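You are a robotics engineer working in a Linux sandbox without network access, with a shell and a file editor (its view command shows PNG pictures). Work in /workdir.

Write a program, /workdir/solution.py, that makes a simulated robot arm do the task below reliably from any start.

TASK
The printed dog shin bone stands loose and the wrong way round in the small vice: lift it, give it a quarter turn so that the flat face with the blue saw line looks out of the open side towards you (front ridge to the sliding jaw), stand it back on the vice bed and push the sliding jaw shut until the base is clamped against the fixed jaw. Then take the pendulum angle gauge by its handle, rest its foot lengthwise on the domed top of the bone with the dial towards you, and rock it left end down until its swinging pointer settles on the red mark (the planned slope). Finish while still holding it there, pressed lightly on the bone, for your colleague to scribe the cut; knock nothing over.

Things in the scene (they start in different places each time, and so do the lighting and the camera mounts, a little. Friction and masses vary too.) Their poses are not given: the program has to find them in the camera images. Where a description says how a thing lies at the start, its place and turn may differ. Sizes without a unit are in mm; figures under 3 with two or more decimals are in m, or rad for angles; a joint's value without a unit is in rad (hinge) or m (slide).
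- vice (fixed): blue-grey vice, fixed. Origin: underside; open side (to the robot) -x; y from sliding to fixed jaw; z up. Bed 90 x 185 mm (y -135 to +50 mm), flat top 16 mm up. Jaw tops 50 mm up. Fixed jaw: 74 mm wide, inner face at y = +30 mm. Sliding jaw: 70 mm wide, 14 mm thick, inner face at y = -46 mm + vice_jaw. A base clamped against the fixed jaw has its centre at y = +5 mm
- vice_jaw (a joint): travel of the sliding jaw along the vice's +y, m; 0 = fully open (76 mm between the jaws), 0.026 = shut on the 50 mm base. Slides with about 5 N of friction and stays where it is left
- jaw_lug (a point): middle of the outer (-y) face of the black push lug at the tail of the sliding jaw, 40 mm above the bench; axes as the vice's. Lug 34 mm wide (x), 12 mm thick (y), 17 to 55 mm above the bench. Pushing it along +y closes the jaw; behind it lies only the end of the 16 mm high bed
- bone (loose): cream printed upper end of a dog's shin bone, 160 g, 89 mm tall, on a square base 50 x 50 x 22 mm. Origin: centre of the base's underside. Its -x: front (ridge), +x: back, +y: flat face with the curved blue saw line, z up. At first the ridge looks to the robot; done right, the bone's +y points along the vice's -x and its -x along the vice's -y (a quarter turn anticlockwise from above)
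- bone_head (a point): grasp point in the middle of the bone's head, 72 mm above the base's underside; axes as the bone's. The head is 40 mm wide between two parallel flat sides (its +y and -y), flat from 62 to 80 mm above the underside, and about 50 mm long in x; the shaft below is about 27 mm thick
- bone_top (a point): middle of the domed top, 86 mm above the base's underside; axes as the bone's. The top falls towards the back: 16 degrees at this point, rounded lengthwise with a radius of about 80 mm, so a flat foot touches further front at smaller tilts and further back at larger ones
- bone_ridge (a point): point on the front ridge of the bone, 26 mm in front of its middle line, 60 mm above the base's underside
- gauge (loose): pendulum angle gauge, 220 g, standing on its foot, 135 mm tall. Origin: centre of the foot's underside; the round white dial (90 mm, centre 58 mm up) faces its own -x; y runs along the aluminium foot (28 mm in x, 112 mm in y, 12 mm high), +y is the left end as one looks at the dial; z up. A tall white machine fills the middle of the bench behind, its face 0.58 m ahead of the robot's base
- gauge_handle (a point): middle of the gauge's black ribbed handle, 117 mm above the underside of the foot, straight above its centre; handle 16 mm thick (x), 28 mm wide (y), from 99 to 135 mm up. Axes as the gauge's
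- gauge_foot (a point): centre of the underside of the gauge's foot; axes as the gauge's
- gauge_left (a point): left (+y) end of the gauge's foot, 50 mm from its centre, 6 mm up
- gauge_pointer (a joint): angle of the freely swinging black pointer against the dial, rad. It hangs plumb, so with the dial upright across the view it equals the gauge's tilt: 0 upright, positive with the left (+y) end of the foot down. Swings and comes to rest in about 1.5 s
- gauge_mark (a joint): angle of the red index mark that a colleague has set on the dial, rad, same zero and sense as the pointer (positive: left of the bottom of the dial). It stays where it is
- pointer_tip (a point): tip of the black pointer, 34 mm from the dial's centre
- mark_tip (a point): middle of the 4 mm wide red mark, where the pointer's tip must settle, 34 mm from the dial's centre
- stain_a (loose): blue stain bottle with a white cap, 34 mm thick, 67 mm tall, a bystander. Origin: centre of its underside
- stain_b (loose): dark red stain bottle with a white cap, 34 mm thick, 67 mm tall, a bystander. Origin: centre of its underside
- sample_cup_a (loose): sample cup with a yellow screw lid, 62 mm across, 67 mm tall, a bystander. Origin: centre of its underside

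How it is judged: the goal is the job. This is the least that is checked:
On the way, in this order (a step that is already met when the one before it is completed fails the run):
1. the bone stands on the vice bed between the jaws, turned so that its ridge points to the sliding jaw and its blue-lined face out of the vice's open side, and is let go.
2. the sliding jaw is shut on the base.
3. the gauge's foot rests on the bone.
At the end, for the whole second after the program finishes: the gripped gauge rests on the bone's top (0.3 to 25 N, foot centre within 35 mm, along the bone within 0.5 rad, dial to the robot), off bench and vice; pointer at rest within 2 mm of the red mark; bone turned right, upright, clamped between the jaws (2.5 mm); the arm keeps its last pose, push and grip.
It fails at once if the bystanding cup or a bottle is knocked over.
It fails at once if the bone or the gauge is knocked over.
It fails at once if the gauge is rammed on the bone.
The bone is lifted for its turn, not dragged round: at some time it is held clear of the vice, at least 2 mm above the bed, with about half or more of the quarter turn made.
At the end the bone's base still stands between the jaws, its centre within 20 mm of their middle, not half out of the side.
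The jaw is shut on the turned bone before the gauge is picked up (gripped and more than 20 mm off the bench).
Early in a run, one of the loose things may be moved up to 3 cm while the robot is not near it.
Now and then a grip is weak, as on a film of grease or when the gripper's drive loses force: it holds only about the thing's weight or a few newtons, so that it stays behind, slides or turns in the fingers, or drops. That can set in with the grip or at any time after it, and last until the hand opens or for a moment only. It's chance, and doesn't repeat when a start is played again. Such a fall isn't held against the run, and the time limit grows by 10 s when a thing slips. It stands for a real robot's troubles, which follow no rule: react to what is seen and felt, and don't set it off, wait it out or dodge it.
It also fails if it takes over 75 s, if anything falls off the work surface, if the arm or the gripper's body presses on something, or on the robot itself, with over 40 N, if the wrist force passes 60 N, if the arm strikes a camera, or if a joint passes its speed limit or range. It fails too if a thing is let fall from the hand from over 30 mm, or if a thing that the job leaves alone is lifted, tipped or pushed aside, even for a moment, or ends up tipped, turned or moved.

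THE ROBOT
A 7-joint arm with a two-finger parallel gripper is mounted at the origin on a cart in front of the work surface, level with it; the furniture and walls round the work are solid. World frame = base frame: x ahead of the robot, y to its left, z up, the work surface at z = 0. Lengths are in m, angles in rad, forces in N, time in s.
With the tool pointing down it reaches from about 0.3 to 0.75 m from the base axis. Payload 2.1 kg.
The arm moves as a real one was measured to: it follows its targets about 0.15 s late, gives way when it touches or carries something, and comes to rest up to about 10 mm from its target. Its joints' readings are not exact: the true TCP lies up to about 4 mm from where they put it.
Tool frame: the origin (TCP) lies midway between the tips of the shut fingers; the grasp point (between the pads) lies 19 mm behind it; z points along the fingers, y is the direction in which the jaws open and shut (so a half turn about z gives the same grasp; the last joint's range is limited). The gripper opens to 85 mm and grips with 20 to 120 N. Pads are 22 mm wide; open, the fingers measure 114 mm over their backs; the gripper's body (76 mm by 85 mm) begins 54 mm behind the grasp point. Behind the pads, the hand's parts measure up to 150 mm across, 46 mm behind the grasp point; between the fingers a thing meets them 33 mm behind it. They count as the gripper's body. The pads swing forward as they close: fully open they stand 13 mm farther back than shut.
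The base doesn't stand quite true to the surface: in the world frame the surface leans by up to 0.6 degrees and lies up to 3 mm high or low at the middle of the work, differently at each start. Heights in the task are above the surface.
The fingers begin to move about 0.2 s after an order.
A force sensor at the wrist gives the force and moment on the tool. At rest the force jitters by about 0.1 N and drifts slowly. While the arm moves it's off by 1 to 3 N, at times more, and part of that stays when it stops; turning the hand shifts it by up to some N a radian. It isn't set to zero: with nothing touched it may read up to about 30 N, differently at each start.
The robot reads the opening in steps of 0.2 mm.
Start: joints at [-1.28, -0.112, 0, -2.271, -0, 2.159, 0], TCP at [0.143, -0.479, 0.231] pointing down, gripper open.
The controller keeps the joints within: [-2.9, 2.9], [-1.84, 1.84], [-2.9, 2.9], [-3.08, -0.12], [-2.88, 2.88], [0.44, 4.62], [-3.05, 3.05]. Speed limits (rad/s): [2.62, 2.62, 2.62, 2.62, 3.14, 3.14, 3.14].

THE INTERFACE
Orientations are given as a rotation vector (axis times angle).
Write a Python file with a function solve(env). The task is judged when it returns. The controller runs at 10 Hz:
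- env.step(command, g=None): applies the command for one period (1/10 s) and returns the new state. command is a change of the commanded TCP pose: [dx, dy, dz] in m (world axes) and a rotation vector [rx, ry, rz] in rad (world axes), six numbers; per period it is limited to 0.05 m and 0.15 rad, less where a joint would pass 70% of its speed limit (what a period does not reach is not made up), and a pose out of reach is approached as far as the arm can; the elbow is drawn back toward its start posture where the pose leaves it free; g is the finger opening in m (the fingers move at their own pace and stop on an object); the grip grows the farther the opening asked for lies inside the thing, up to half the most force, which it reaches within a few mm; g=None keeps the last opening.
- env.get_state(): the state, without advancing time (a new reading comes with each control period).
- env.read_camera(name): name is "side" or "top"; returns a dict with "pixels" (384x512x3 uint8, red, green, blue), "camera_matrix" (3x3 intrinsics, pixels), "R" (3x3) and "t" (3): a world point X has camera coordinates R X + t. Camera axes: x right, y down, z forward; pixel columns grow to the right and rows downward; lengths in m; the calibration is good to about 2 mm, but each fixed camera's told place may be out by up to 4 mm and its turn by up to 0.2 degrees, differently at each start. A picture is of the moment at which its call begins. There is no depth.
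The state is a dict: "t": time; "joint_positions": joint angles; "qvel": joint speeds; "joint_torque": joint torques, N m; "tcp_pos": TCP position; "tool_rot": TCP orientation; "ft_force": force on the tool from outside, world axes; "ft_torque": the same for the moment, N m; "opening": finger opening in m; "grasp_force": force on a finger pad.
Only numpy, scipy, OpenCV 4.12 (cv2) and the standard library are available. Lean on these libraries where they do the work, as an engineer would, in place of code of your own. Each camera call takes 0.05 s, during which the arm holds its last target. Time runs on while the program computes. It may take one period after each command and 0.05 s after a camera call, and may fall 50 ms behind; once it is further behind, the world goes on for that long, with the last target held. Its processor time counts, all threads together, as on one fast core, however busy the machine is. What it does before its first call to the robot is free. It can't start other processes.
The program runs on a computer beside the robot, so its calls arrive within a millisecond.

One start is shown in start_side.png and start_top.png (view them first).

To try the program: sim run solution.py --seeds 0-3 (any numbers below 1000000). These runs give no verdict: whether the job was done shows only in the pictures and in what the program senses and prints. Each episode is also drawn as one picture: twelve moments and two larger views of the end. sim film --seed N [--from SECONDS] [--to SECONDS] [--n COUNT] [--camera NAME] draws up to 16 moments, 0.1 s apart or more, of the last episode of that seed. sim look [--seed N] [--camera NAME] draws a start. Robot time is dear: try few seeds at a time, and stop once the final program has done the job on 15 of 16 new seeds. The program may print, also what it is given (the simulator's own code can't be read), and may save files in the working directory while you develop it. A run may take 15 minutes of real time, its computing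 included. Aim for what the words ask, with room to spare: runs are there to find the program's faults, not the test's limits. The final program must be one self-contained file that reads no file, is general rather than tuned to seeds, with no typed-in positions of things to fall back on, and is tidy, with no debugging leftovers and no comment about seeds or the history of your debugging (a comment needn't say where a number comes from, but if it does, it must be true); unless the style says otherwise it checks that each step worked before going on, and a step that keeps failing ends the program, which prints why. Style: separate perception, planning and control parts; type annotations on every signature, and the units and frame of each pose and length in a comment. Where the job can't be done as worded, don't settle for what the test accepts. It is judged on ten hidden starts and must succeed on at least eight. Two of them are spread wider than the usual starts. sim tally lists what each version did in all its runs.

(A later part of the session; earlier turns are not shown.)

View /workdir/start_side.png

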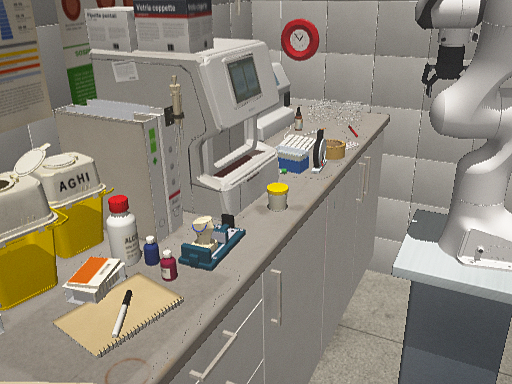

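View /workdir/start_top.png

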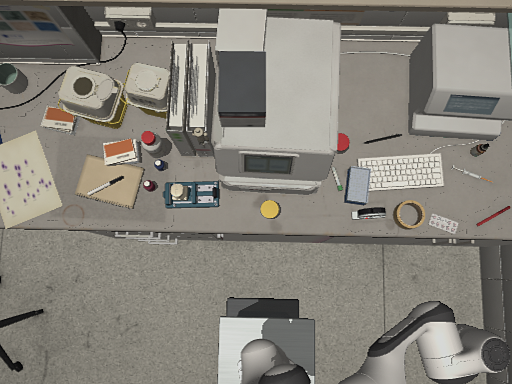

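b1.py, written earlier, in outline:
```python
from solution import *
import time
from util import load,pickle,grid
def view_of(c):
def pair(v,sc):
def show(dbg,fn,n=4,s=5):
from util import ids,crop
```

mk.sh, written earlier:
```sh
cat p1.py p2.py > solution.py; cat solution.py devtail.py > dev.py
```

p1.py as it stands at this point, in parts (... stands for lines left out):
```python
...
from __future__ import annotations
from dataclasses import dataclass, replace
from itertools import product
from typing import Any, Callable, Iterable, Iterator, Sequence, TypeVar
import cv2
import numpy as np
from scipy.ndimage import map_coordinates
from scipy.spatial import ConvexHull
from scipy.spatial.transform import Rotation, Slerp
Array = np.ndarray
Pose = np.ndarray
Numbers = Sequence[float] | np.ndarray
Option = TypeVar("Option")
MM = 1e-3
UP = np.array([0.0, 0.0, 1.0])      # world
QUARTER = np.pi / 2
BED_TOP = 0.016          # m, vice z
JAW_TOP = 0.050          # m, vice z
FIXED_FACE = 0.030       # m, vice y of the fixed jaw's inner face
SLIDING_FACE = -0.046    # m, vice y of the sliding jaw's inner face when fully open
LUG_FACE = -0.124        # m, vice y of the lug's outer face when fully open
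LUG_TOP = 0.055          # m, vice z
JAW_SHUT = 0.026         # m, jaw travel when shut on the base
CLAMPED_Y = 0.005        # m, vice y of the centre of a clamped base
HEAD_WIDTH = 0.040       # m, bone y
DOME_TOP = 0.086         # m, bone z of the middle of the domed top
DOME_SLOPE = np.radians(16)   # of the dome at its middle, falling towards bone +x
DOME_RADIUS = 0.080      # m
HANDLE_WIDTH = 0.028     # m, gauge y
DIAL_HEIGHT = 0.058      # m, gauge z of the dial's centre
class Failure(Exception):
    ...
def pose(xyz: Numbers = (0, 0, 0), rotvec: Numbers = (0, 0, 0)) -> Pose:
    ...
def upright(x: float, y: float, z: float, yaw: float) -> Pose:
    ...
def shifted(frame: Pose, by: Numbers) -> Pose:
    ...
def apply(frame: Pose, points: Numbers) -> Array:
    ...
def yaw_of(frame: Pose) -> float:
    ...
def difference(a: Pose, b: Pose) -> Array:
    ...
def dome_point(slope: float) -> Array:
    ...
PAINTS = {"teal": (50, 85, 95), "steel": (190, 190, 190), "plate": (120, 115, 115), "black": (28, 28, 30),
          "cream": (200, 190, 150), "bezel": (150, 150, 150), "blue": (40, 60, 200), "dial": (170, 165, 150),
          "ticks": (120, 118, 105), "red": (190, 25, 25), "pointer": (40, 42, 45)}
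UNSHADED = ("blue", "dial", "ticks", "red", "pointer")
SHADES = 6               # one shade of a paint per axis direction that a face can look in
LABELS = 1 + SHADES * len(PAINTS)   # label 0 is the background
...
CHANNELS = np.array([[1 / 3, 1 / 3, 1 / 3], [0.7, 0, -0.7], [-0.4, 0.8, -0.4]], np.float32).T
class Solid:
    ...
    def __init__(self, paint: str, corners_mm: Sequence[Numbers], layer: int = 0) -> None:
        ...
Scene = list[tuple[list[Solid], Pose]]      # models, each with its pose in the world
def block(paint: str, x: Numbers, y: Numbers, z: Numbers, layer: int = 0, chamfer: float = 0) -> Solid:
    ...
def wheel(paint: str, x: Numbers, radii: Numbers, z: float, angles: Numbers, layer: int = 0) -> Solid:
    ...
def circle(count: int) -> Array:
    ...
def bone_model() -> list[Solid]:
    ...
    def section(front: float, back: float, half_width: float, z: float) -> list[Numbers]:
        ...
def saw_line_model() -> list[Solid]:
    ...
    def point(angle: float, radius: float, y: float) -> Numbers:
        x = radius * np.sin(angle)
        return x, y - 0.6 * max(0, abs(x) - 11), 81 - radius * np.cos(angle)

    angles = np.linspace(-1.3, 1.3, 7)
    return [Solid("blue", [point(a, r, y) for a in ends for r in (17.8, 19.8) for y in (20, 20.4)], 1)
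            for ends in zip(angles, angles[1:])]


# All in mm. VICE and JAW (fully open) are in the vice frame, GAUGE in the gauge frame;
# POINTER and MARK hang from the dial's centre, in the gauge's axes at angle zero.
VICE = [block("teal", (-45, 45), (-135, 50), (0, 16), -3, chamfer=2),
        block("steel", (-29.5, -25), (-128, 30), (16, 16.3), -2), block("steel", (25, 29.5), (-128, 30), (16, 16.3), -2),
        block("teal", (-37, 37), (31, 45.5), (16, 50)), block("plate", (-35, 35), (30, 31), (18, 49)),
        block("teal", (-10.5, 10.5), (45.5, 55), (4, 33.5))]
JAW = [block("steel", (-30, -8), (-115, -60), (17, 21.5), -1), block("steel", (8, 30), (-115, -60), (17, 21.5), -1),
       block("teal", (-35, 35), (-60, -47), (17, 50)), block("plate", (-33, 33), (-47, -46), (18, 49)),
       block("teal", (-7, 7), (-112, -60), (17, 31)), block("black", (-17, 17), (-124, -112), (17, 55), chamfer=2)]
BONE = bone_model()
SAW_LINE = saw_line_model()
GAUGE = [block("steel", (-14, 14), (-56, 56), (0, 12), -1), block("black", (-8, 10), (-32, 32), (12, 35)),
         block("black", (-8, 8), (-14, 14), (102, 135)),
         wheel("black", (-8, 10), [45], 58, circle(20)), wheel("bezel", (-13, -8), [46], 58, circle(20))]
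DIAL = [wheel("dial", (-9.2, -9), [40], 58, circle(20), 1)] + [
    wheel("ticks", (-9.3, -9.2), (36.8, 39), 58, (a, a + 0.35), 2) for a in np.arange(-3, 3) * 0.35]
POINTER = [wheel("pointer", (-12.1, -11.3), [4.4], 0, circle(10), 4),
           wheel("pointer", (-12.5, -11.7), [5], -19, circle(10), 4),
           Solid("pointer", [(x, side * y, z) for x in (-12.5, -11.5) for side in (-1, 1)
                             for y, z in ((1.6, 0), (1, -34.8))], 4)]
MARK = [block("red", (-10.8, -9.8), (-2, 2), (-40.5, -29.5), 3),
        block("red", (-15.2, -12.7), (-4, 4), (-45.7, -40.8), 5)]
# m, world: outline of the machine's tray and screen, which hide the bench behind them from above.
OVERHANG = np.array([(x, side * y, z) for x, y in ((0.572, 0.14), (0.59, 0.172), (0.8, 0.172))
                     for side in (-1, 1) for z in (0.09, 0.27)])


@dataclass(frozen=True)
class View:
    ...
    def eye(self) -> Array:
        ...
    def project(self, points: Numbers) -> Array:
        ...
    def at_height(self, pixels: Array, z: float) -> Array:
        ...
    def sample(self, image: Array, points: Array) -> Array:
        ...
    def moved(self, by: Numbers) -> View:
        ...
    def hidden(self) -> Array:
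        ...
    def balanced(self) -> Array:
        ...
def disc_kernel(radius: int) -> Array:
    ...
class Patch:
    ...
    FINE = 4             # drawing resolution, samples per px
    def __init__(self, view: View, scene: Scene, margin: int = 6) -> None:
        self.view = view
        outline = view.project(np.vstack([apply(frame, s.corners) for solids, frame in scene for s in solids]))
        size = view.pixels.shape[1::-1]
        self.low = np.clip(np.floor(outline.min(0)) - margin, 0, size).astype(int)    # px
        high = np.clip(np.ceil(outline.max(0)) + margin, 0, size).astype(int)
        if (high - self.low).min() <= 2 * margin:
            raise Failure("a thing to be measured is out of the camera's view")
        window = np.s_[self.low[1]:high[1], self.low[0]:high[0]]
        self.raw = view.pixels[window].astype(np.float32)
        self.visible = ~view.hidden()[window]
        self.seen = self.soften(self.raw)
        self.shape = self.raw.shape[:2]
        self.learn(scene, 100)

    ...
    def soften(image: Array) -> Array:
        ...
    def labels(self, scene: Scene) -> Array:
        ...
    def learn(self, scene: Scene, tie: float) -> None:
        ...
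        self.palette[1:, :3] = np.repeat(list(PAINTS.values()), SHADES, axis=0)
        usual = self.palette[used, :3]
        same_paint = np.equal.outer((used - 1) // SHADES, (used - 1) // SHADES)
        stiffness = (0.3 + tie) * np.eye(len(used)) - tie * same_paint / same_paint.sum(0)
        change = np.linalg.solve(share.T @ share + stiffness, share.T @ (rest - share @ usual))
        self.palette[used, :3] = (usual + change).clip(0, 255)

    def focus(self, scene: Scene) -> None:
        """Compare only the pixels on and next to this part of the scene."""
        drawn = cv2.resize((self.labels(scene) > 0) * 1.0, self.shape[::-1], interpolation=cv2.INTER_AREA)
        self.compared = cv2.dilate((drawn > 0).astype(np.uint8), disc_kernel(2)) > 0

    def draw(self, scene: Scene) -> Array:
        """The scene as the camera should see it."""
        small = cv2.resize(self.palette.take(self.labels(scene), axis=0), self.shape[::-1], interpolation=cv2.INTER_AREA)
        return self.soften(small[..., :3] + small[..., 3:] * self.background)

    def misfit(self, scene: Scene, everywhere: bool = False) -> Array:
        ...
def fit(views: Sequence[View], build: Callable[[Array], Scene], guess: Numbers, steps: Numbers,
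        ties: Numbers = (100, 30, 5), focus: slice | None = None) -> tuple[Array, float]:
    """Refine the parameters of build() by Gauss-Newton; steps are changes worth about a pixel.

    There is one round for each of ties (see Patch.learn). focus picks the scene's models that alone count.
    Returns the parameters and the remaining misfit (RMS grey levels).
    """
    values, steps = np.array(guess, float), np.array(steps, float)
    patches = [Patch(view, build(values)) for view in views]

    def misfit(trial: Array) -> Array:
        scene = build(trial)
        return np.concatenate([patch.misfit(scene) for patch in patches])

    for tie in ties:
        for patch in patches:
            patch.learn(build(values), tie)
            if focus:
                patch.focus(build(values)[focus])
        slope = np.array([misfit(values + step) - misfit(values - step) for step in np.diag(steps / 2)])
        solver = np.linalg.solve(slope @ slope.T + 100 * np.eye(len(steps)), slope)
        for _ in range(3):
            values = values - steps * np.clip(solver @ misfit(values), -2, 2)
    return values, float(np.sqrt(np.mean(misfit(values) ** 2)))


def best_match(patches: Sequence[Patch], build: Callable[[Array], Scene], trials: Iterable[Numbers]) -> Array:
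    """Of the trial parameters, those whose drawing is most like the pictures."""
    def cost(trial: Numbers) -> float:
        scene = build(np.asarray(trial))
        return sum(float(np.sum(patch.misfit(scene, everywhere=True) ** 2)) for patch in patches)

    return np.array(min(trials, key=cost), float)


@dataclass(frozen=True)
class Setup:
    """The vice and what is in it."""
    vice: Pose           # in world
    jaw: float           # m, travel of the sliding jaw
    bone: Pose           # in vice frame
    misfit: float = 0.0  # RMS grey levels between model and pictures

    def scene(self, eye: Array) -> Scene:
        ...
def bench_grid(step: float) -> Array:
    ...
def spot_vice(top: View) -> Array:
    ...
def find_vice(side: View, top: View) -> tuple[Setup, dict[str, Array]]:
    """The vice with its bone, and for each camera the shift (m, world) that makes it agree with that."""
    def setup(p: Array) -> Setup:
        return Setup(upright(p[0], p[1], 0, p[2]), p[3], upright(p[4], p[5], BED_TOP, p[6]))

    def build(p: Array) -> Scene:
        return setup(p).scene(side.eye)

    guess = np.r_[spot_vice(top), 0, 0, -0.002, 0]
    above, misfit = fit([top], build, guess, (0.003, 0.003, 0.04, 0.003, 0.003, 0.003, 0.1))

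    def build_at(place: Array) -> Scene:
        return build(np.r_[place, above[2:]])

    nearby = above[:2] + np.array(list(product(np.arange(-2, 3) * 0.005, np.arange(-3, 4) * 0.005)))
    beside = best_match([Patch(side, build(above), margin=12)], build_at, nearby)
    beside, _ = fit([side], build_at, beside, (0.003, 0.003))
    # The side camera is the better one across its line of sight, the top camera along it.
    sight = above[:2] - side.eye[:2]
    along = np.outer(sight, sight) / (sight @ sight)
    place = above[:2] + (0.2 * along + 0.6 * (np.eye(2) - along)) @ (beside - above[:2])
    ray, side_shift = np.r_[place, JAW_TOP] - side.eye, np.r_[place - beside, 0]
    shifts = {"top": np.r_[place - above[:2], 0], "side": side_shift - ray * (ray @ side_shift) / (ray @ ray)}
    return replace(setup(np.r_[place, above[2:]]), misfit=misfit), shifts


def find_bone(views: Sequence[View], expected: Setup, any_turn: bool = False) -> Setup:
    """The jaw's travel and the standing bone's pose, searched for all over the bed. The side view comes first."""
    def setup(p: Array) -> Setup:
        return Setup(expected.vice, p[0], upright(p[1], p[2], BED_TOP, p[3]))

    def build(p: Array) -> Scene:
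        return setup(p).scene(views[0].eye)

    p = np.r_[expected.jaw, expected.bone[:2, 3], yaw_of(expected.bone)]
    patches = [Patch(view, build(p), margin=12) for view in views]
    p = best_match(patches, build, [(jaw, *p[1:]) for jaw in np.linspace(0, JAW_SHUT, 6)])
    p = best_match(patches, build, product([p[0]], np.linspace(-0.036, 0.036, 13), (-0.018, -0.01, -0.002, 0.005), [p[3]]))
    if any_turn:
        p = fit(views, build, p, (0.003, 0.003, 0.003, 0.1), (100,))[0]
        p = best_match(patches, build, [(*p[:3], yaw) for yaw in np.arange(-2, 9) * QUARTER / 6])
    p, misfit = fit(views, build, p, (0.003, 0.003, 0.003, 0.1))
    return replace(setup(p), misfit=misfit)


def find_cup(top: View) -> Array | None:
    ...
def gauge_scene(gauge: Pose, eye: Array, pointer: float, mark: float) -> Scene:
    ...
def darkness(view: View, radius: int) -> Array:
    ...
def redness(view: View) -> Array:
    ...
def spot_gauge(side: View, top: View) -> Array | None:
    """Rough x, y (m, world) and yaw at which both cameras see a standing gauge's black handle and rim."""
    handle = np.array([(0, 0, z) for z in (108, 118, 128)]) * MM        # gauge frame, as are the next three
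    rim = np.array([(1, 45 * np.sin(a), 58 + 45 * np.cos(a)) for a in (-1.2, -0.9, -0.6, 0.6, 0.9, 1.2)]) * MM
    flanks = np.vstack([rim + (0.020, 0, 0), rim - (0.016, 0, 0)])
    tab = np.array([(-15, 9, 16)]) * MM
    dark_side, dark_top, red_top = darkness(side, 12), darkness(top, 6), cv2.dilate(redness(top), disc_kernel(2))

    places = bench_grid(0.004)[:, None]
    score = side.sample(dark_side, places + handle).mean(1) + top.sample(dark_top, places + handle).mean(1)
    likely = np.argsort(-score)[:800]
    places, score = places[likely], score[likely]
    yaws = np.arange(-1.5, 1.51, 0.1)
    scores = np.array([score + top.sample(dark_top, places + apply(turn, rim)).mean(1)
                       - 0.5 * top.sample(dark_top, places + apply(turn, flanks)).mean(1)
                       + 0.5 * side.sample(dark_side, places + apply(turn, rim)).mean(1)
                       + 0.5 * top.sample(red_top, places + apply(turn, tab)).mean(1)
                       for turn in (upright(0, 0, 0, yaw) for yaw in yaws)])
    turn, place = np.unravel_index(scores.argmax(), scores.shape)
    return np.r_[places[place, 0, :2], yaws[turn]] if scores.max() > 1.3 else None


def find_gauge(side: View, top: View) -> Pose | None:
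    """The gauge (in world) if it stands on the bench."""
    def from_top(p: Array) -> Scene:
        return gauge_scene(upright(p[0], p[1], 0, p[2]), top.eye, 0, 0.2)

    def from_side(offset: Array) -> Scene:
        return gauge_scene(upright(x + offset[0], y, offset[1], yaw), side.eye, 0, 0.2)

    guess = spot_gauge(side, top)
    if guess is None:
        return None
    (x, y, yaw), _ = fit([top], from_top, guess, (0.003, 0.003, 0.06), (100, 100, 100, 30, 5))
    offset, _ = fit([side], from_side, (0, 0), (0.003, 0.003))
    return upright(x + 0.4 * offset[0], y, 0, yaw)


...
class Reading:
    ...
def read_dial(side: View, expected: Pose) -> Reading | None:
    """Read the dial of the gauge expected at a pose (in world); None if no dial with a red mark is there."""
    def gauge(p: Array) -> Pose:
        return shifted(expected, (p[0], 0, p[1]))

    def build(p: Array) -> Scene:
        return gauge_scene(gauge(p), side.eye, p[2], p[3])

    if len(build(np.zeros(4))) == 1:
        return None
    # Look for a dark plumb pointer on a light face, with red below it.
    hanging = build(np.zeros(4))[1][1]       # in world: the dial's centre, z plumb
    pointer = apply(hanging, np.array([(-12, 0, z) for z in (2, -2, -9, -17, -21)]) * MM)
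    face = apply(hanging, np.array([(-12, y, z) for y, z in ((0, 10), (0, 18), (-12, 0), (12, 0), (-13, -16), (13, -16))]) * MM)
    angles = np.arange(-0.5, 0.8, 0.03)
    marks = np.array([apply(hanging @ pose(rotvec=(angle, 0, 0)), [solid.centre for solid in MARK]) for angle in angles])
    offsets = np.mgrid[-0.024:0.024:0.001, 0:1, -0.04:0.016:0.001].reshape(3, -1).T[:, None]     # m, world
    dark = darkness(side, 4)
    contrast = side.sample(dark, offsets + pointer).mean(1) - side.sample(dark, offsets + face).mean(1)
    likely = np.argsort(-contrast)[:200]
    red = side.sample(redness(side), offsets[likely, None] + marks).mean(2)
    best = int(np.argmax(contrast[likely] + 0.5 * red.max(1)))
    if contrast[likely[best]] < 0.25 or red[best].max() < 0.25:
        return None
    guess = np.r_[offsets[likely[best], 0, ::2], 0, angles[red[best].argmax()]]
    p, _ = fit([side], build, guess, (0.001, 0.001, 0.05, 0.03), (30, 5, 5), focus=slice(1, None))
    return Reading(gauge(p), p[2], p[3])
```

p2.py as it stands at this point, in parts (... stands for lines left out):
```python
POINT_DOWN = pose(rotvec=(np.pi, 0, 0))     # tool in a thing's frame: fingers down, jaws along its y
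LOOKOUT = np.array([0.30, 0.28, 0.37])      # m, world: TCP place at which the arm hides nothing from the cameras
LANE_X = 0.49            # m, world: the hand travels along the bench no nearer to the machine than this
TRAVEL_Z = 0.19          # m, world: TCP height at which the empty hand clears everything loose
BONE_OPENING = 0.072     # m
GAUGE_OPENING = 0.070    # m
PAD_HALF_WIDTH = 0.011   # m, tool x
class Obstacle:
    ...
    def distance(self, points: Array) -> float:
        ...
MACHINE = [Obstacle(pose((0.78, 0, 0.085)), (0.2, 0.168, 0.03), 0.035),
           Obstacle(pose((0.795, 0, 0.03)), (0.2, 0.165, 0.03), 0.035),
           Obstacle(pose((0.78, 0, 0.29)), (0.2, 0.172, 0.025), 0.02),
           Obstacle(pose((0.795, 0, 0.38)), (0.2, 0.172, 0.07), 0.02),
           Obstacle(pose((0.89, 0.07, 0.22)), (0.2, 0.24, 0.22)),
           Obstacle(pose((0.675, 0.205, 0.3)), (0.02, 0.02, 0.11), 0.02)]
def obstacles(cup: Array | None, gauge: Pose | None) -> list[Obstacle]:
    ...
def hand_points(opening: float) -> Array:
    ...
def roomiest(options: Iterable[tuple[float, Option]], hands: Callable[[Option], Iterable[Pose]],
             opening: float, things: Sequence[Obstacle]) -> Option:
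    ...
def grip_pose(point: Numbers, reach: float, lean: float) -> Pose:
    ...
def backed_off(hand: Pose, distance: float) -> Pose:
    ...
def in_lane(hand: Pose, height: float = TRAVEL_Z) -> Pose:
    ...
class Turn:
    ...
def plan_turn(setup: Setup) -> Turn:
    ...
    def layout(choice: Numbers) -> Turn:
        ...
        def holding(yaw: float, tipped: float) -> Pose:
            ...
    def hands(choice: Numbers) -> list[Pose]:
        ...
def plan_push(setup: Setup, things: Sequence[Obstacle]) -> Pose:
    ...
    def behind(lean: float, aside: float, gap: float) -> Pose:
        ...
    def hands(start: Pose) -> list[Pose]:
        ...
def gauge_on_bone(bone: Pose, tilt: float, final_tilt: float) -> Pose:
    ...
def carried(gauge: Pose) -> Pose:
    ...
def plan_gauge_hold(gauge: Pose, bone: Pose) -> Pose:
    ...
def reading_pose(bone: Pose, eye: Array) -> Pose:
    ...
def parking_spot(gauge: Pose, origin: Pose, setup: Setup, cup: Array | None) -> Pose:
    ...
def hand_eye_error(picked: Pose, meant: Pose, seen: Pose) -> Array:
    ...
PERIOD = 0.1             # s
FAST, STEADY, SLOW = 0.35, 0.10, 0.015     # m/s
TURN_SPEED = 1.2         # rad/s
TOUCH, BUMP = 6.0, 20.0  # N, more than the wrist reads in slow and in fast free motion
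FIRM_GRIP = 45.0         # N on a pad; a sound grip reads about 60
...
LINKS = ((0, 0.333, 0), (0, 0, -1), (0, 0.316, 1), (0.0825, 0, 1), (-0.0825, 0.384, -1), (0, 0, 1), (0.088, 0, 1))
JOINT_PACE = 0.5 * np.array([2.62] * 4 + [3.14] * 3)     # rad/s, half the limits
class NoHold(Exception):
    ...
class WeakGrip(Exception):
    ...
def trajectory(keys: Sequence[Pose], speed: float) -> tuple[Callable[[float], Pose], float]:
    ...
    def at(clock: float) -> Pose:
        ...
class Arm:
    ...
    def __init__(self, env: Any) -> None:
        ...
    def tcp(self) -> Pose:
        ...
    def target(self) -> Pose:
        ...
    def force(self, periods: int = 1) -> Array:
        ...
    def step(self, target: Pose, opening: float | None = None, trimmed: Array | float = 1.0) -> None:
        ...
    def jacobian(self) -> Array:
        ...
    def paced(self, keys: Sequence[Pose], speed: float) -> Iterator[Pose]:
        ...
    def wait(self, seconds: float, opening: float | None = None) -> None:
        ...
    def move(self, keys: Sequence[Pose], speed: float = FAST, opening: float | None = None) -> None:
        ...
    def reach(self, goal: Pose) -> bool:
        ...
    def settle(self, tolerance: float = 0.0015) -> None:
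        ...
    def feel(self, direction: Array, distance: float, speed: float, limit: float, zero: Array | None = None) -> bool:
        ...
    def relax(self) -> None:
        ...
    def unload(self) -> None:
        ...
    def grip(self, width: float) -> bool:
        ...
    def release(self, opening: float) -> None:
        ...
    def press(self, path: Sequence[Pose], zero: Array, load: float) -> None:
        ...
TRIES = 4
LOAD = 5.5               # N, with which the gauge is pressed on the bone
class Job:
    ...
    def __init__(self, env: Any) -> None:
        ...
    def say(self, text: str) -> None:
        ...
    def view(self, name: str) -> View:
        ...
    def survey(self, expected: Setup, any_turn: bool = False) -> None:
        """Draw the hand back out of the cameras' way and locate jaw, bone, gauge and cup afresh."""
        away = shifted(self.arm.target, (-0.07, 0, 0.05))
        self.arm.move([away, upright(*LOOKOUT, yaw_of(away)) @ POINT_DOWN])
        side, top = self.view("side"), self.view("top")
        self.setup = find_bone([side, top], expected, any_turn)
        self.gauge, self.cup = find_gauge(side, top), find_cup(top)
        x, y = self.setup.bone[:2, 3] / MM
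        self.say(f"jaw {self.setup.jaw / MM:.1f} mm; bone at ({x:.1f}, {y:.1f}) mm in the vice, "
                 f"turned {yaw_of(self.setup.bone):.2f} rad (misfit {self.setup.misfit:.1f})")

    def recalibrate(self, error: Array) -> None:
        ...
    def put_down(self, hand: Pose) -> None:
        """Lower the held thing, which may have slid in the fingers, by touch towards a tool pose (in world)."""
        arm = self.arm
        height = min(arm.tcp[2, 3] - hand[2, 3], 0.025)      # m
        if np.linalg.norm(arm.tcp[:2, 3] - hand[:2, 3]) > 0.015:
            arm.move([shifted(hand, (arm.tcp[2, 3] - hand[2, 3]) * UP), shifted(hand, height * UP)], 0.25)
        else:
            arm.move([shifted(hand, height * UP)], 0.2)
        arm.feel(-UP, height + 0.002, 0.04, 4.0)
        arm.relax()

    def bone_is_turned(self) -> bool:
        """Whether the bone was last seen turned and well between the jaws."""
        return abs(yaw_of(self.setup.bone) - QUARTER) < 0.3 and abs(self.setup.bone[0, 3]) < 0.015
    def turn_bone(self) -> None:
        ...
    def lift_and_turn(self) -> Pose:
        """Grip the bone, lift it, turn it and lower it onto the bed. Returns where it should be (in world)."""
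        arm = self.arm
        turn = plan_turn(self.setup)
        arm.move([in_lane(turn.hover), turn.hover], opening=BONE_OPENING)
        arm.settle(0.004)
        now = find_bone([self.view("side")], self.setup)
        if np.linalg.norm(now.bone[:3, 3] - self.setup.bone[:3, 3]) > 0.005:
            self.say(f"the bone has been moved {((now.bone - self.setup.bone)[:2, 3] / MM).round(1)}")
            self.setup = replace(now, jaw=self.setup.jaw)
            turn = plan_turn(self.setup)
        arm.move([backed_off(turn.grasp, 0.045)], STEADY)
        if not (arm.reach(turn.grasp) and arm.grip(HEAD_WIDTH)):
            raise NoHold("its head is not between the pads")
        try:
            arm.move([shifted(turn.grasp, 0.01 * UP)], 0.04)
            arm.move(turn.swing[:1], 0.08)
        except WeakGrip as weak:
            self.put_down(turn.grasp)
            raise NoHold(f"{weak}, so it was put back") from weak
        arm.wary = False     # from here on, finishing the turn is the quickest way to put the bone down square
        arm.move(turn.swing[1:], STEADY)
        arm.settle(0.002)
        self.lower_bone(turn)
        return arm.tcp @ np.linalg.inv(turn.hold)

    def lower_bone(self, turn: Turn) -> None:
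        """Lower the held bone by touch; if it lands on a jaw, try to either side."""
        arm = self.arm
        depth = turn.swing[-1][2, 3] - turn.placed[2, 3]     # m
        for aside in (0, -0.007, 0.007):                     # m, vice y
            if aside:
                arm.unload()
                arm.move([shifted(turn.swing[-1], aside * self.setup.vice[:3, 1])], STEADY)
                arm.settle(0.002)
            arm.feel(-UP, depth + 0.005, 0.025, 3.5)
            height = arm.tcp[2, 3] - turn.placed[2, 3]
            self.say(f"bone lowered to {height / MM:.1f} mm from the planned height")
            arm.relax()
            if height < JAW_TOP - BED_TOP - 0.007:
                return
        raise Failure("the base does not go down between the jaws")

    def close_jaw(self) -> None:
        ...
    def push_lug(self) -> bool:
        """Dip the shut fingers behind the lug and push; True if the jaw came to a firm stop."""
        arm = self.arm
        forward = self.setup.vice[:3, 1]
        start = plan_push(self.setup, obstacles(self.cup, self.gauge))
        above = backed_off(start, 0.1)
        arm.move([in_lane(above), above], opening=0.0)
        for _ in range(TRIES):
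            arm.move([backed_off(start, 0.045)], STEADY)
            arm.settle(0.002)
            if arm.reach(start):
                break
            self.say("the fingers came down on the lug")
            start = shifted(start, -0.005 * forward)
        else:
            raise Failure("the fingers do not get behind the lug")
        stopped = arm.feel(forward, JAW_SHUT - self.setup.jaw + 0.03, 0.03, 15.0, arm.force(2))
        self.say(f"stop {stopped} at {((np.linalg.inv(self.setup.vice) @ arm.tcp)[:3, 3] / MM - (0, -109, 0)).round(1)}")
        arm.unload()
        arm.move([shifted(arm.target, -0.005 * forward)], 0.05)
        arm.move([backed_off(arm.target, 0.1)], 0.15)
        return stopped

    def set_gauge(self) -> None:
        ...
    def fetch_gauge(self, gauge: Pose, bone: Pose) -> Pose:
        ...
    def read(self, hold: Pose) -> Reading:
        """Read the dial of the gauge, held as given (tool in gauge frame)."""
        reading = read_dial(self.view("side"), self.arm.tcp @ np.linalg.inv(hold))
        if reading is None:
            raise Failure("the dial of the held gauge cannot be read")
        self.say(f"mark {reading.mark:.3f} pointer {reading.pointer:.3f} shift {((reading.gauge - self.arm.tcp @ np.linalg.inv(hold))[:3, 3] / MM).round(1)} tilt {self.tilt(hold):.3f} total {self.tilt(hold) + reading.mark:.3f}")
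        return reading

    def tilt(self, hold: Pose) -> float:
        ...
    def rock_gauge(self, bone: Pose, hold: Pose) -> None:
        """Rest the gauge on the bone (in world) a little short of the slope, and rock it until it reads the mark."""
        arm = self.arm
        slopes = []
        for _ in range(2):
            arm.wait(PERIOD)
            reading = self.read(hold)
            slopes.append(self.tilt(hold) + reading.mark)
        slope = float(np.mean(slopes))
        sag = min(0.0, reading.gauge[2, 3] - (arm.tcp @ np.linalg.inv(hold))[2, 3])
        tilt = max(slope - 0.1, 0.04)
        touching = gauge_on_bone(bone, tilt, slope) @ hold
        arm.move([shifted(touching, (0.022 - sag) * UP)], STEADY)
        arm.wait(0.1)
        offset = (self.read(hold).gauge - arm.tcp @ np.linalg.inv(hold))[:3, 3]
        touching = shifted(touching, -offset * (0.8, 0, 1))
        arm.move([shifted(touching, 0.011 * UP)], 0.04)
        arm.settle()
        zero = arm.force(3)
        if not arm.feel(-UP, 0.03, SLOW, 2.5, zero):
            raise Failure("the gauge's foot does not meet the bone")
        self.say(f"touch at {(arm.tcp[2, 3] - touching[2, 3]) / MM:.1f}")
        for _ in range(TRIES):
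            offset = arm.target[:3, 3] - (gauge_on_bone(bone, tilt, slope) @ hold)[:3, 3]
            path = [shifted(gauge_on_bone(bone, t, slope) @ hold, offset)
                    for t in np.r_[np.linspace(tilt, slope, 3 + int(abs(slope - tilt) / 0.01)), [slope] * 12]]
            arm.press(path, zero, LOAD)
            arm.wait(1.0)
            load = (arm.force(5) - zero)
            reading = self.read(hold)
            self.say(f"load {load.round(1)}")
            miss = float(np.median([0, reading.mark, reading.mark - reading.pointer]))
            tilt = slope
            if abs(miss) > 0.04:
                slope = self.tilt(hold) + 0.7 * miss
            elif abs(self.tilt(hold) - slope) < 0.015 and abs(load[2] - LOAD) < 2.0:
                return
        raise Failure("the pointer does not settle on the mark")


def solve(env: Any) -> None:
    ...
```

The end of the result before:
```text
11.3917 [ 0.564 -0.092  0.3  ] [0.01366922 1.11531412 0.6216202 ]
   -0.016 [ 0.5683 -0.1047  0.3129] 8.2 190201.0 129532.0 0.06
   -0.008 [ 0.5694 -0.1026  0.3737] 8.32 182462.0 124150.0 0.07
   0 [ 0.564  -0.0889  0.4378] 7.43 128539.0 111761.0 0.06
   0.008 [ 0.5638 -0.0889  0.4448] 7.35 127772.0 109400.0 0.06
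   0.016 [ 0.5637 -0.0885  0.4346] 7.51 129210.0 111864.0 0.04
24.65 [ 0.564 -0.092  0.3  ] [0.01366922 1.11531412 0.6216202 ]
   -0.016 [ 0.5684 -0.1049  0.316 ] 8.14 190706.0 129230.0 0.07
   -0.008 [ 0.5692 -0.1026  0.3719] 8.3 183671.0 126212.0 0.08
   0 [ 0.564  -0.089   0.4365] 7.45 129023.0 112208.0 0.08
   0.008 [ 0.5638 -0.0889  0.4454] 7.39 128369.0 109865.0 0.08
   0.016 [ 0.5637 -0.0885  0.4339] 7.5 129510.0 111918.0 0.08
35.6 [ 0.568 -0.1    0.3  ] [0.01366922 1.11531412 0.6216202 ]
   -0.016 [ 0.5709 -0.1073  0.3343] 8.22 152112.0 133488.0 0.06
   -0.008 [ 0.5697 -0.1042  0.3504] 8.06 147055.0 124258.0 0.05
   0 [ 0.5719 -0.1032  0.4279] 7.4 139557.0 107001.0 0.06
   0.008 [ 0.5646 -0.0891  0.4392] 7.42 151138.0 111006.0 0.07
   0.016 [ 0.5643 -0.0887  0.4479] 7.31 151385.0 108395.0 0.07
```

```bash
cd /workdir && cat > b10.py <<'E'
from b1 import *
log,V,s,sh=run(9);L=[]
for k,(n,st,top) in enumerate(V):
    if n=='top' and k>1:
        q=top.project([.565,-.09,.06]);im=top.pixels.copy();L.append(crop(im,q[0]-30,q[1]-30,60,60,9))
        im[top.hidden()]//=2;L.append(crop(im,q[0]-30,q[1]-30,60,60,9))
cv2.imwrite('z.png',grid(L[::2]+L[1::2],3))
E
OMP_NUM_THREADS=1 python3 b10.py
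```

View /workdir/z.png

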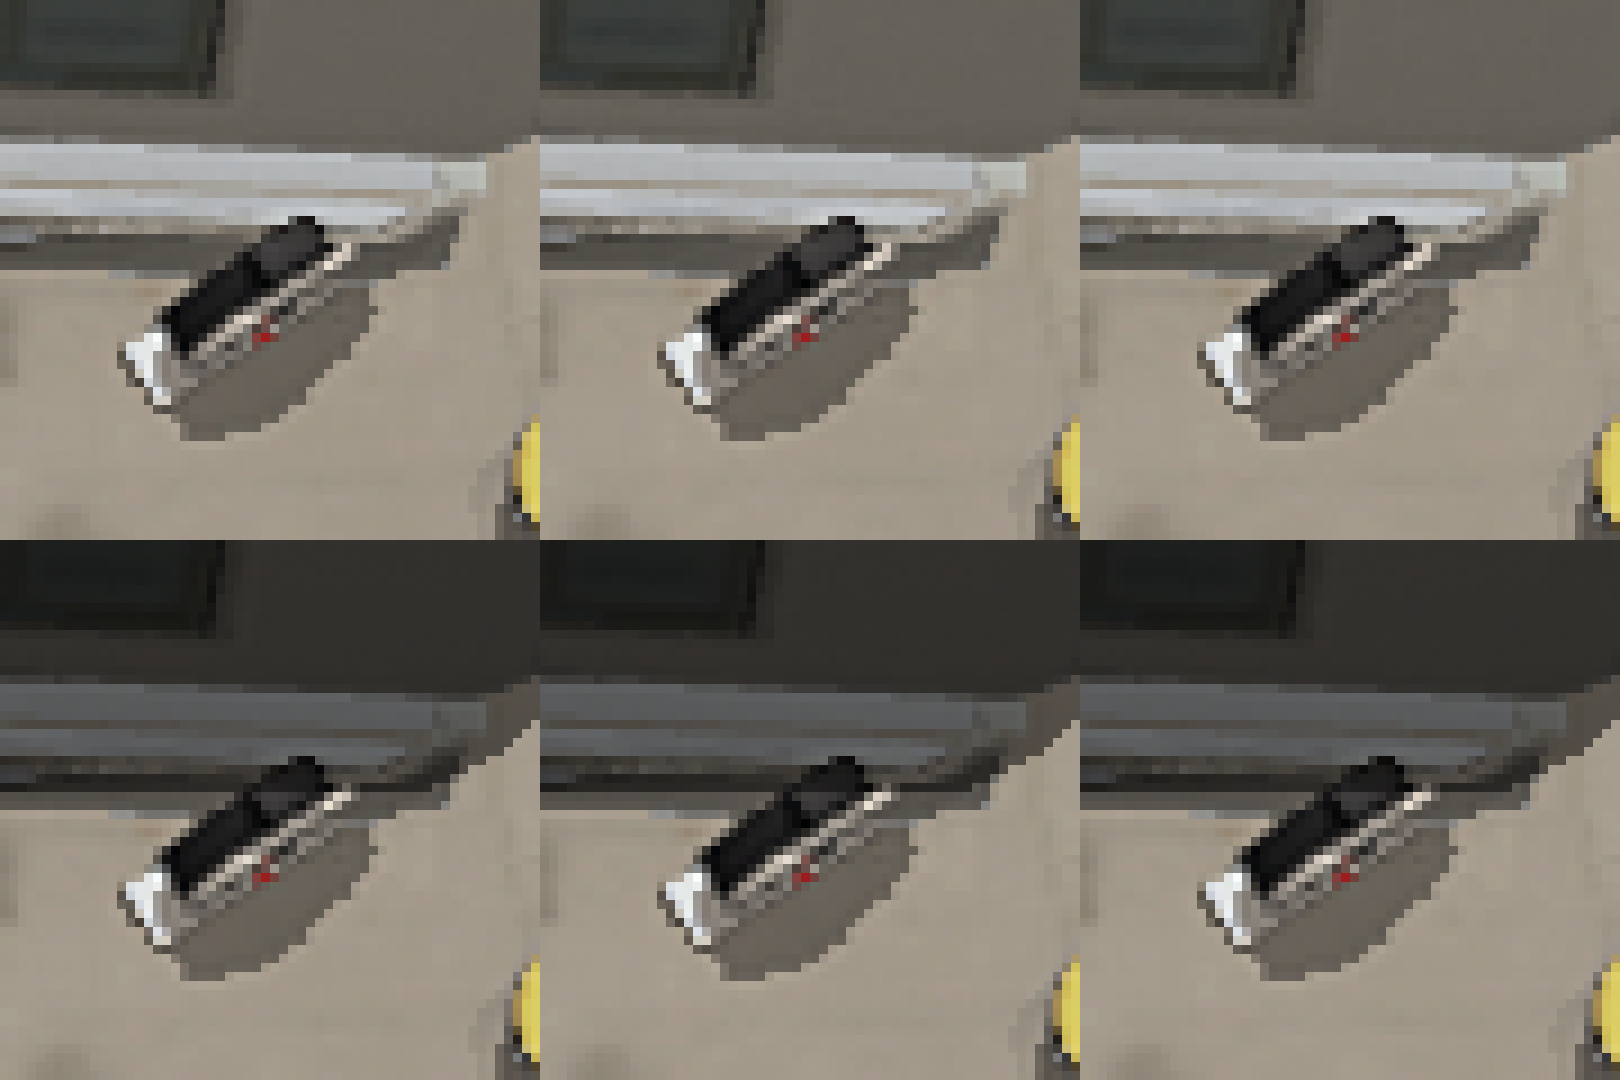

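```bash
cd /workdir && cat > b11.py <<'E'
from b1 import *
from multiprocessing import Pool
def items():
    for i in range(40):yield ('s',i,0)
    for i in(2,3,6,9,21,23,32,38,18):
        for k in(1,2,3):yield('r',i,k)
def get(it):
    if it[0]=='s':
        d=load(it[1]);top,side=view_of(d['top']),view_of(d['side']);s,sh=find_vice(side,top);return side.moved(sh['side']),top.moved(sh['top']),s
    log,V,s,sh=run(it[1]);ks=[k for k,(n,st,v) in enumerate(V) if n=='top']
    if it[2]>=len(ks):return
    return V[ks[it[2]]-1][2],V[ks[it[2]]][2],replace(s,bone=upright(0,-.005,.016,QUARTER))
def w(it):
    r=get(it)
    if not r:return
    side,top,s=r;G=find_gauge(side,top)
    if G is None:return it,None
    ys=np.arange(-30,31);red=redness(top)
    prof=np.array([top.sample(red,apply(G,np.array([(x,9+y,16) for y in ys])*MM)) for x in(-19,-17,-15,-13,-11)]).max(0)
    return it,np.r_[G[:2,3],yaw_of(G)].round(3),prof.max().round(2),ys[prof>.8*prof.max()].mean().round(1),(np.linalg.inv(G)@np.r_[top.eye,1])[:2].round(2)
if __name__=='__main__':
  with Pool(4) as p:
    for r in p.map(w,list(items())):
        if r:print(*r)
E
OMP_NUM_THREADS=1 python3 b11.py
```

```text
('s', 0, 0) [ 0.48  -0.207  0.297] 0.54 1.5 [-0.07  0.31]
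('s', 1, 0) [ 0.483 -0.295 -0.341] 0.5 3.0 [-0.25  0.29]
('s', 2, 0) [ 0.501 -0.292 -0.055] 0.9 2.0 [-0.21  0.33]
('s', 3, 0) [ 0.474 -0.272  0.277] 0.63 -2.5 [-0.06  0.36]
('s', 4, 0) [ 0.493 -0.2   -0.175] 0.53 6.0 [-0.19  0.24]
('s', 5, 0) [ 0.506  0.001 -0.547] 0.62 3.0 [-0.19 -0.06]
('s', 6, 0) [ 0.5   -0.218 -0.109] 0.63 0.5 [-0.2   0.24]
('s', 7, 0) [ 0.526 -0.08   0.548] 0.7 1.0 [-0.1   0.22]
('s', 8, 0) [ 0.491  0.012 -0.111] 0.7 3.0 [-0.19  0.04]
('s', 9, 0) [ 0.548 -0.094  0.604] 0.65 -1.5 [-0.1   0.27]
('s', 10, 0) [ 0.51  -0.264 -0.111] 0.56 -0.5 [-0.21  0.3 ]
('s', 11, 0) [ 0.484 -0.224  0.025] 0.68 5.0 [-0.17  0.3 ]
('s', 12, 0) [ 0.485 -0.25  -0.589] 0.6 0.5 [-0.33  0.16]
('s', 13, 0) [ 0.512 -0.321  0.094] 0.63 -1.5 [-0.14  0.38]
('s', 14, 0) [ 0.524 -0.119 -0.437] 0.77 -1.5 [-0.28  0.07]
('s', 15, 0) [ 0.507 -0.333  0.306] 0.56 2.0 [-0.08  0.41]
('s', 16, 0) [ 0.471 -0.31  -0.198] 0.78 0.0 [-0.23  0.34]
('s', 17, 0) [ 0.513 -0.318 -0.283] 0.47 -1.5 [-0.29  0.31]
('s', 18, 0) [ 0.484 -0.297  0.01 ] 0.82 -2.0 [-0.19  0.35]
('s', 19, 0) [ 0.536 -0.142 -0.092] 0.52 2.5 [-0.25  0.16]
('s', 20, 0) [ 0.478 -0.249 -0.337] 0.61 1.0 [-0.25  0.26]
('s', 21, 0) [ 0.483 -0.059  0.304] 0.69 -1.0 [-0.1   0.15]
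('s', 22, 0) [ 0.506 -0.276  0.326] 0.6 1.5 [-0.05  0.37]
('s', 23, 0) [0.525 0.031 0.619] 0.53 0.5 [-0.15  0.16]
('s', 24, 0) [ 0.475 -0.019  0.165] 0.55 1.0 [-0.14  0.09]
('s', 25, 0) [ 0.468 -0.216 -0.243] 0.65 0.5 [-0.21  0.25]
('s', 26, 0) [ 0.539 -0.077 -0.177] 0.54 -1.5 [-0.24  0.08]
('s', 27, 0) [ 0.483 -0.124 -0.223] 0.51 2.5 [-0.21  0.13]
('s', 28, 0) [ 0.477 -0.285  0.246] 0.79 1.0 [-0.1   0.38]
('s', 29, 0) [ 0.481 -0.209 -0.221] 0.71 3.0 [-0.21  0.25]
('s', 30, 0) [ 0.474 -0.333  0.165] 0.69 1.5 [-0.11  0.43]
('s', 31, 0) [ 0.473 -0.322  0.328] 0.47 -4.0 [-0.06  0.43]
('s', 32, 0) [ 0.471 -0.273  0.228] 0.66 -2.5 [-0.08  0.37]
('s', 33, 0) [ 0.49  -0.183 -0.062] 0.52 4.0 [-0.16  0.22]
('s', 34, 0) [ 0.456 -0.277  0.02 ] 0.5 0.0 [-0.11  0.33]
('s', 35, 0) [ 0.521 -0.068  0.203] 0.59 3.0 [-0.17  0.16]
('s', 36, 0) [ 0.462 -0.296 -0.013] 0.62 4.5 [-0.15  0.35]
('s', 37, 0) [ 0.468 -0.328 -0.023] 0.6 -2.0 [-0.14  0.41]
('s', 38, 0) [ 0.485 -0.332  0.031] 0.69 -1.5 [-0.17  0.39]
('s', 39, 0) [ 0.504 -0.035 -0.039] 0.59 0.0 [-0.2   0.06]
('r', 2, 1) [ 0.516 -0.281 -0.06 ] 0.85 2.0 [-0.22  0.32]
('r', 2, 2) [ 0.516 -0.281 -0.061] 0.84 2.0 [-0.22  0.32]
('r', 3, 1) [ 0.495 -0.28   0.27 ] 0.6 -2.5 [-0.08  0.37]
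('r', 3, 2) [ 0.495 -0.28   0.272] 0.6 -2.5 [-0.08  0.37]
('r', 6, 1) [ 0.524 -0.221 -0.109] 0.45 0.5 [-0.22  0.24]
('r', 6, 2) [ 0.524 -0.221 -0.109] 0.46 0.5 [-0.22  0.24]
('r', 9, 1) [ 0.565 -0.089  0.455] 0.67 -1.5 [-0.16  0.25]
('r', 9, 2) [ 0.565 -0.089  0.455] 0.66 -1.5 [-0.16  0.25]
('r', 9, 3) [ 0.573 -0.103  0.445] 0.73 14.0 [-0.16  0.26]
('r', 21, 1) [ 0.499 -0.085  0.302] 0.62 -1.5 [-0.11  0.18]
('r', 21, 2) [ 0.499 -0.085  0.301] 0.62 -1.5 [-0.11  0.18]
('r', 23, 1) [0.536 0.009 0.619] 0.63 1.5 [-0.15  0.19]
('r', 23, 2) [0.535 0.009 0.615] 0.64 1.0 [-0.15  0.19]
('r', 23, 3) [0.539 0.004 0.568] 0.52 1.5 [-0.16  0.18]
('r', 32, 1) [ 0.495 -0.265  0.228] 0.6 -2.0 [-0.1   0.37]
('r', 32, 2) [ 0.495 -0.265  0.226] 0.59 -2.0 [-0.1   0.37]
('r', 38, 1) [ 0.511 -0.345  0.046] 0.78 -2.0 [-0.19  0.4 ]
('r', 38, 2) [ 0.511 -0.345  0.045] 0.77 -2.0 [-0.19  0.4 ]
('r', 18, 1) [ 0.487 -0.267  0.011] 0.84 -3.0 [-0.2   0.32]
('r', 18, 2) [ 0.487 -0.267  0.011] 0.85 -3.0 [-0.2   0.32]
('r', 18, 3) [ 0.49  -0.261 -0.012] 0.78 -1.5 [-0.21  0.31]
```

```bash
cd /workdir && cp p1.py p1_old.txt && cp p2.py p2_old.txt && cat > ed.py <<'E'
def sub(fn, pairs):
    s=open(fn).read()
    for a,b in pairs:
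        assert s.count(a)==1,(s.count(a),a)
        s=s.replace(a,b)
    open(fn,'w').write(s)
E
python3 - <<'E'
from ed import sub
sub('p1.py',[
("focus: slice | None = None) -> tuple[Array, float]:","focus: slice | None = None) -> Array:"),
("    Returns the parameters and the remaining misfit (RMS grey levels).\n",""),
("    return values, float(np.sqrt(np.mean(misfit(values) ** 2)))","    return values"),
("    misfit: float = 0.0  # RMS grey levels between model and pictures\n",""),
("above, misfit = fit(","above = fit("),
("beside, _ = fit(","beside = fit("),
("return replace(setup(np.r_[place, above[2:]]), misfit=misfit), shifts","return setup(np.r_[place, above[2:]]), shifts"),
("(100,))[0]","(100,))"),
("""    p, misfit = fit(views, build, p, (0.003, 0.003, 0.003, 0.1))
    return replace(setup(p), misfit=misfit)
""",'''    return setup(fit(views, build, p, (0.003, 0.003, 0.003, 0.1)))


def stray_cream(view: View, setup: Setup) -> float:
    """How much bone colour is seen outside the outline of the standing bone, as a share of the bone's area."""
    bone = [(BONE, setup.vice @ setup.bone)]
    patch = Patch(view, bone, margin=12)
    red, green, blue = (plane[patch.window] for plane in view.balanced())
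    cream = (np.minimum(red, green) - blue > 0.04 * (green + 20)) & patch.visible
    return float(np.sum(cream & ~patch.covered(bone, 1)) / np.sum(patch.covered(bone, 0)))
'''),
("""        window = np.s_[self.low[1]:high[1], self.low[0]:high[0]]
        self.raw = view.pixels[window].astype(np.float32)
        self.visible = ~view.hidden()[window]
""","""        self.window = np.s_[self.low[1]:high[1], self.low[0]:high[0]]
        self.raw = view.pixels[self.window].astype(np.float32)
        self.visible = ~view.hidden()[self.window]
"""),
('''    def focus(self, scene: Scene) -> None:
        """Compare only the pixels on and next to this part of the scene."""
        drawn = cv2.resize((self.labels(scene) > 0) * 1.0, self.shape[::-1], interpolation=cv2.INTER_AREA)
        self.compared = cv2.dilate((drawn > 0).astype(np.uint8), disc_kernel(2)) > 0
''','''    def covered(self, scene: Scene, margin: int) -> Array:
        """Mask of the pixels on the scene or within margin (px) of it."""
        drawn = cv2.resize((self.labels(scene) > 0) * 1.0, self.shape[::-1], interpolation=cv2.INTER_AREA)
        return cv2.dilate((drawn > 0).astype(np.uint8), disc_kernel(margin)) > 0
'''),
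("patch.focus(build(values)[focus])","patch.compared = patch.covered(build(values)[focus], 2)"),
("    tab = np.array([(-15, 9, 16)]) * MM\n",""),
("as are the next three","as are the next two"),
("places + apply(turn, tab)).mean(1)","places + apply(turn, [RED_TAB])).mean(1)"),
("scores.max() > 1.3 else","scores.max() > 2.0 else"),
("# m, world: outline of the machine's tray","RED_TAB = np.array([-0.015, 0.009, 0.016])      # m, gauge frame: about where the mark sticks out of the bezel\n# m, world: outline of the machine's tray"),
("""    (x, y, yaw), _ = fit([top], from_top, guess, (0.003, 0.003, 0.06), (100, 100, 100, 30, 5))
    offset, _ = fit(""","""    x, y, yaw = fit([top], from_top, guess, (0.003, 0.003, 0.06), (100, 100, 100))
    # Slid along its length, a partly hidden gauge looks much the same except for the red tab.
    slid = [upright(x, y, 0, yaw) @ pose((0, slide, 0)) for slide in np.arange(-25, 26) * MM]
    red = top.sample(cv2.dilate(redness(top), disc_kernel(1)), np.array([apply(frame, RED_TAB) for frame in slid]))
    if red.max() > 0.3:
        x, y = np.array(slid)[red > 0.8 * red.max(), :2, 3].mean(0)
    x, y, yaw = fit([top], from_top, (x, y, yaw), (0.003, 0.003, 0.06), (100, 100, 30, 5))
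    offset = fit("""),
("    p, _ = fit([side], build, guess","    p = fit([side], build, guess"),
])
sub('p2.py',[
("""        self.gauge, self.cup = find_gauge(side, top), find_cup(top)
""","""        if min(stray_cream(side, self.setup), stray_cream(top, self.setup)) > 0.05:
            raise Failure("the bone is not standing on the vice bed")
        self.gauge, self.cup = find_gauge(side, top), find_cup(top)
"""),
(" rad (misfit {self.setup.misfit:.1f})\")"," rad\")"),
("""self.say(f"the bone has been moved {((now.bone - self.setup.bone)[:2, 3] / MM).round(1)}")""","""self.say("the bone has been moved")"""),
("""            self.say(f"bone lowered to {height / MM:.1f} mm from the planned height")
            arm.relax()
            if height < JAW_TOP - BED_TOP - 0.007:
                return
""","""            arm.relax()
            if height < JAW_TOP - BED_TOP - 0.007:
                return
            self.say("the base came down on a jaw")
"""),
("""        self.say(f"stop {stopped} at {((np.linalg.inv(self.setup.vice) @ arm.tcp)[:3, 3] / MM - (0, -109, 0)).round(1)}")
""",""),
("""        self.say(f"mark {reading.mark:.3f} pointer {reading.pointer:.3f} shift {((reading.gauge - self.arm.tcp @ np.linalg.inv(hold))[:3, 3] / MM).round(1)} tilt {self.tilt(hold):.3f} total {self.tilt(hold) + reading.mark:.3f}")
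""",""),
("""        self.say(f"touch at {(arm.tcp[2, 3] - touching[2, 3]) / MM:.1f}")
""",""),
])
E
sh mk.sh
cat > b12.py <<'E'
from b11 import *
def items2():
    yield from items()
    for i in(10,14,17):
        for k in(1,2,3):yield('r',i,k)
def w2(it):
    r=get(it)
    if not r:return
    side,top,s=r;b=find_bone([side,top],s,True);t=time.time();c=[stray_cream(v,b) for v in(side,top)];t1=time.time();G=find_gauge(side,top);t2=time.time()
    return it,np.round(c,3),None if G is None else np.r_[G[:2,3],yaw_of(G)].round(3),round(t1-t,2),round(t2-t1,2)
with Pool(4) as p:
    for r in p.map(w2,list(items2())):
        if r:print(*r)
E
OMP_NUM_THREADS=1 python3 b12.py
```

```text
('s', 0, 0) [0. 0.] [ 0.48  -0.207  0.297] 0.02 0.23
('s', 1, 0) [0.006 0.   ] [ 0.483 -0.296 -0.341] 0.02 0.26
('s', 2, 0) [0. 0.] [ 0.501 -0.292 -0.048] 0.01 0.2
('s', 3, 0) [0.004 0.   ] [ 0.474 -0.272  0.275] 0.02 0.18
('s', 4, 0) [0.004 0.   ] [ 0.493 -0.2   -0.175] 0.01 0.25
('s', 5, 0) [0. 0.] [ 0.506  0.002 -0.544] 0.02 0.3
('s', 6, 0) [0. 0.] [ 0.5   -0.218 -0.111] 0.01 0.28
('s', 7, 0) [0. 0.] [ 0.527 -0.08   0.52 ] 0.02 0.22
('s', 8, 0) [0.001 0.   ] [ 0.491  0.012 -0.111] 0.02 0.29
('s', 9, 0) [0. 0.] [ 0.548 -0.094  0.608] 0.02 0.23
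('s', 10, 0) [0. 0.] [ 0.51  -0.264 -0.109] 0.02 0.27
('s', 11, 0) [0.002 0.   ] [ 0.483 -0.224  0.006] 0.02 0.28
('s', 12, 0) [0.003 0.   ] [ 0.485 -0.25  -0.595] 0.01 0.25
('s', 13, 0) [0.006 0.   ] [ 0.512 -0.322  0.093] 0.01 0.28
('s', 14, 0) [0.005 0.   ] [ 0.523 -0.119 -0.44 ] 0.02 0.29
('s', 15, 0) [0. 0.] [ 0.507 -0.333  0.303] 0.02 0.24
('s', 16, 0) [0.004 0.   ] [ 0.471 -0.31  -0.2  ] 0.02 0.33
('s', 17, 0) [0.002 0.   ] [ 0.514 -0.319 -0.278] 0.01 0.25
('s', 18, 0) [0.003 0.   ] [ 0.484 -0.297  0.01 ] 0.01 0.28
('s', 19, 0) [0.006 0.   ] [ 0.536 -0.142 -0.09 ] 0.02 0.28
('s', 20, 0) [0.001 0.   ] [ 0.478 -0.249 -0.338] 0.01 0.29
('s', 21, 0) [0. 0.] [ 0.483 -0.059  0.307] 0.01 0.22
('s', 22, 0) [0.002 0.   ] [ 0.506 -0.276  0.316] 0.02 0.23
('s', 23, 0) [0.003 0.   ] [0.525 0.031 0.625] 0.02 0.29
('s', 24, 0) [0. 0.] [ 0.475 -0.019  0.166] 0.01 0.28
('s', 25, 0) [0. 0.] [ 0.468 -0.215 -0.243] 0.02 0.3
('s', 26, 0) [0.008 0.   ] [ 0.539 -0.077 -0.174] 0.02 0.32
('s', 27, 0) [0. 0.] [ 0.483 -0.124 -0.22 ] 0.02 0.32
('s', 28, 0) [0. 0.] [ 0.477 -0.284  0.261] 0.02 0.24
('s', 29, 0) [0.003 0.   ] [ 0.481 -0.209 -0.226] 0.01 0.21
('s', 30, 0) [0. 0.] [ 0.474 -0.334  0.154] 0.01 0.22
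('s', 31, 0) [0. 0.] [ 0.473 -0.323  0.329] 0.02 0.23
('s', 32, 0) [0.002 0.   ] [ 0.471 -0.273  0.226] 0.02 0.22
('s', 33, 0) [0. 0.] [ 0.49  -0.183 -0.061] 0.01 0.23
('s', 34, 0) [0. 0.] [ 0.456 -0.277  0.02 ] 0.01 0.19
('s', 35, 0) [0.005 0.   ] [ 0.521 -0.068  0.201] 0.02 0.28
('s', 36, 0) [0. 0.] [ 0.462 -0.296 -0.014] 0.02 0.3
('s', 37, 0) [0. 0.] [ 0.468 -0.328 -0.023] 0.02 0.32
('s', 38, 0) [0. 0.] [ 0.485 -0.332  0.03 ] 0.01 0.19
('s', 39, 0) [0. 0.] [ 0.503 -0.035 -0.054] 0.01 0.22
('r', 2, 1) [0. 0.] [ 0.516 -0.281 -0.059] 0.02 0.31
('r', 2, 2) [0. 0.] [ 0.516 -0.281 -0.06 ] 0.02 0.32
('r', 3, 1) [0.001 0.   ] [ 0.495 -0.28   0.271] 0.01 0.25
('r', 3, 2) [0.005 0.   ] [ 0.495 -0.281  0.27 ] 0.01 0.25
('r', 6, 1) [0. 0.] [ 0.524 -0.221 -0.108] 0.01 0.2
('r', 6, 2) [0. 0.] [ 0.524 -0.221 -0.107] 0.01 0.2
('r', 9, 1) [0.003 0.   ] [ 0.565 -0.088  0.48 ] 0.01 0.19
('r', 9, 2) [0. 0.] [ 0.565 -0.088  0.488] 0.01 0.28
('r', 9, 3) [0. 0.] [ 0.565 -0.088  0.48 ] 0.01 0.19
('r', 21, 1) [0. 0.] [ 0.499 -0.085  0.302] 0.01 0.22
('r', 21, 2) [0. 0.] [ 0.499 -0.085  0.303] 0.01 0.18
('r', 23, 1) [0.002 0.   ] [0.535 0.009 0.616] 0.02 0.27
('r', 23, 2) [0.002 0.   ] [0.535 0.009 0.616] 0.01 0.17
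('r', 23, 3) [0.002 0.   ] [0.539 0.004 0.567] 0.01 0.18
('r', 32, 1) [0. 0.] [ 0.495 -0.265  0.227] 0.01 0.25
('r', 32, 2) [0.001 0.   ] [ 0.495 -0.265  0.228] 0.01 0.25
('r', 38, 1) [0. 0.] [ 0.511 -0.345  0.046] 0.02 0.29
('r', 38, 2) [0. 0.] [ 0.511 -0.345  0.045] 0.01 0.32
('r', 18, 1) [0.003 0.   ] [ 0.487 -0.267  0.011] 0.01 0.27
('r', 18, 2) [0.005 0.   ] [ 0.487 -0.267  0.011] 0.01 0.29
('r', 18, 3) [0.005 0.   ] [ 0.49  -0.261 -0.015] 0.01 0.26
('r', 10, 1) [0. 0.] [ 0.517 -0.284 -0.115] 0.02 0.27
('r', 10, 2) [0. 0.] [ 0.517 -0.284 -0.114] 0.01 0.28
('r', 10, 3) [0. 0.] None 0.01 0.15
('r', 14, 1) [0.142 0.201] [ 0.545 -0.125 -0.452] 0.01 0.25
('r', 14, 2) [0.172 0.218] [ 0.545 -0.125 -0.451] 0.01 0.29
('r', 14, 3) [0.228 0.309] [ 0.545 -0.125 -0.451] 0.01 0.26
('r', 17, 1) [0.083 0.241] [ 0.513 -0.336 -0.249] 0.01 0.3
('r', 17, 2) [0.111 0.415] [ 0.513 -0.336 -0.25 ] 0.01 0.29
('r', 17, 3) [0.116 0.392] [ 0.513 -0.336 -0.249] 0.01 0.29
```

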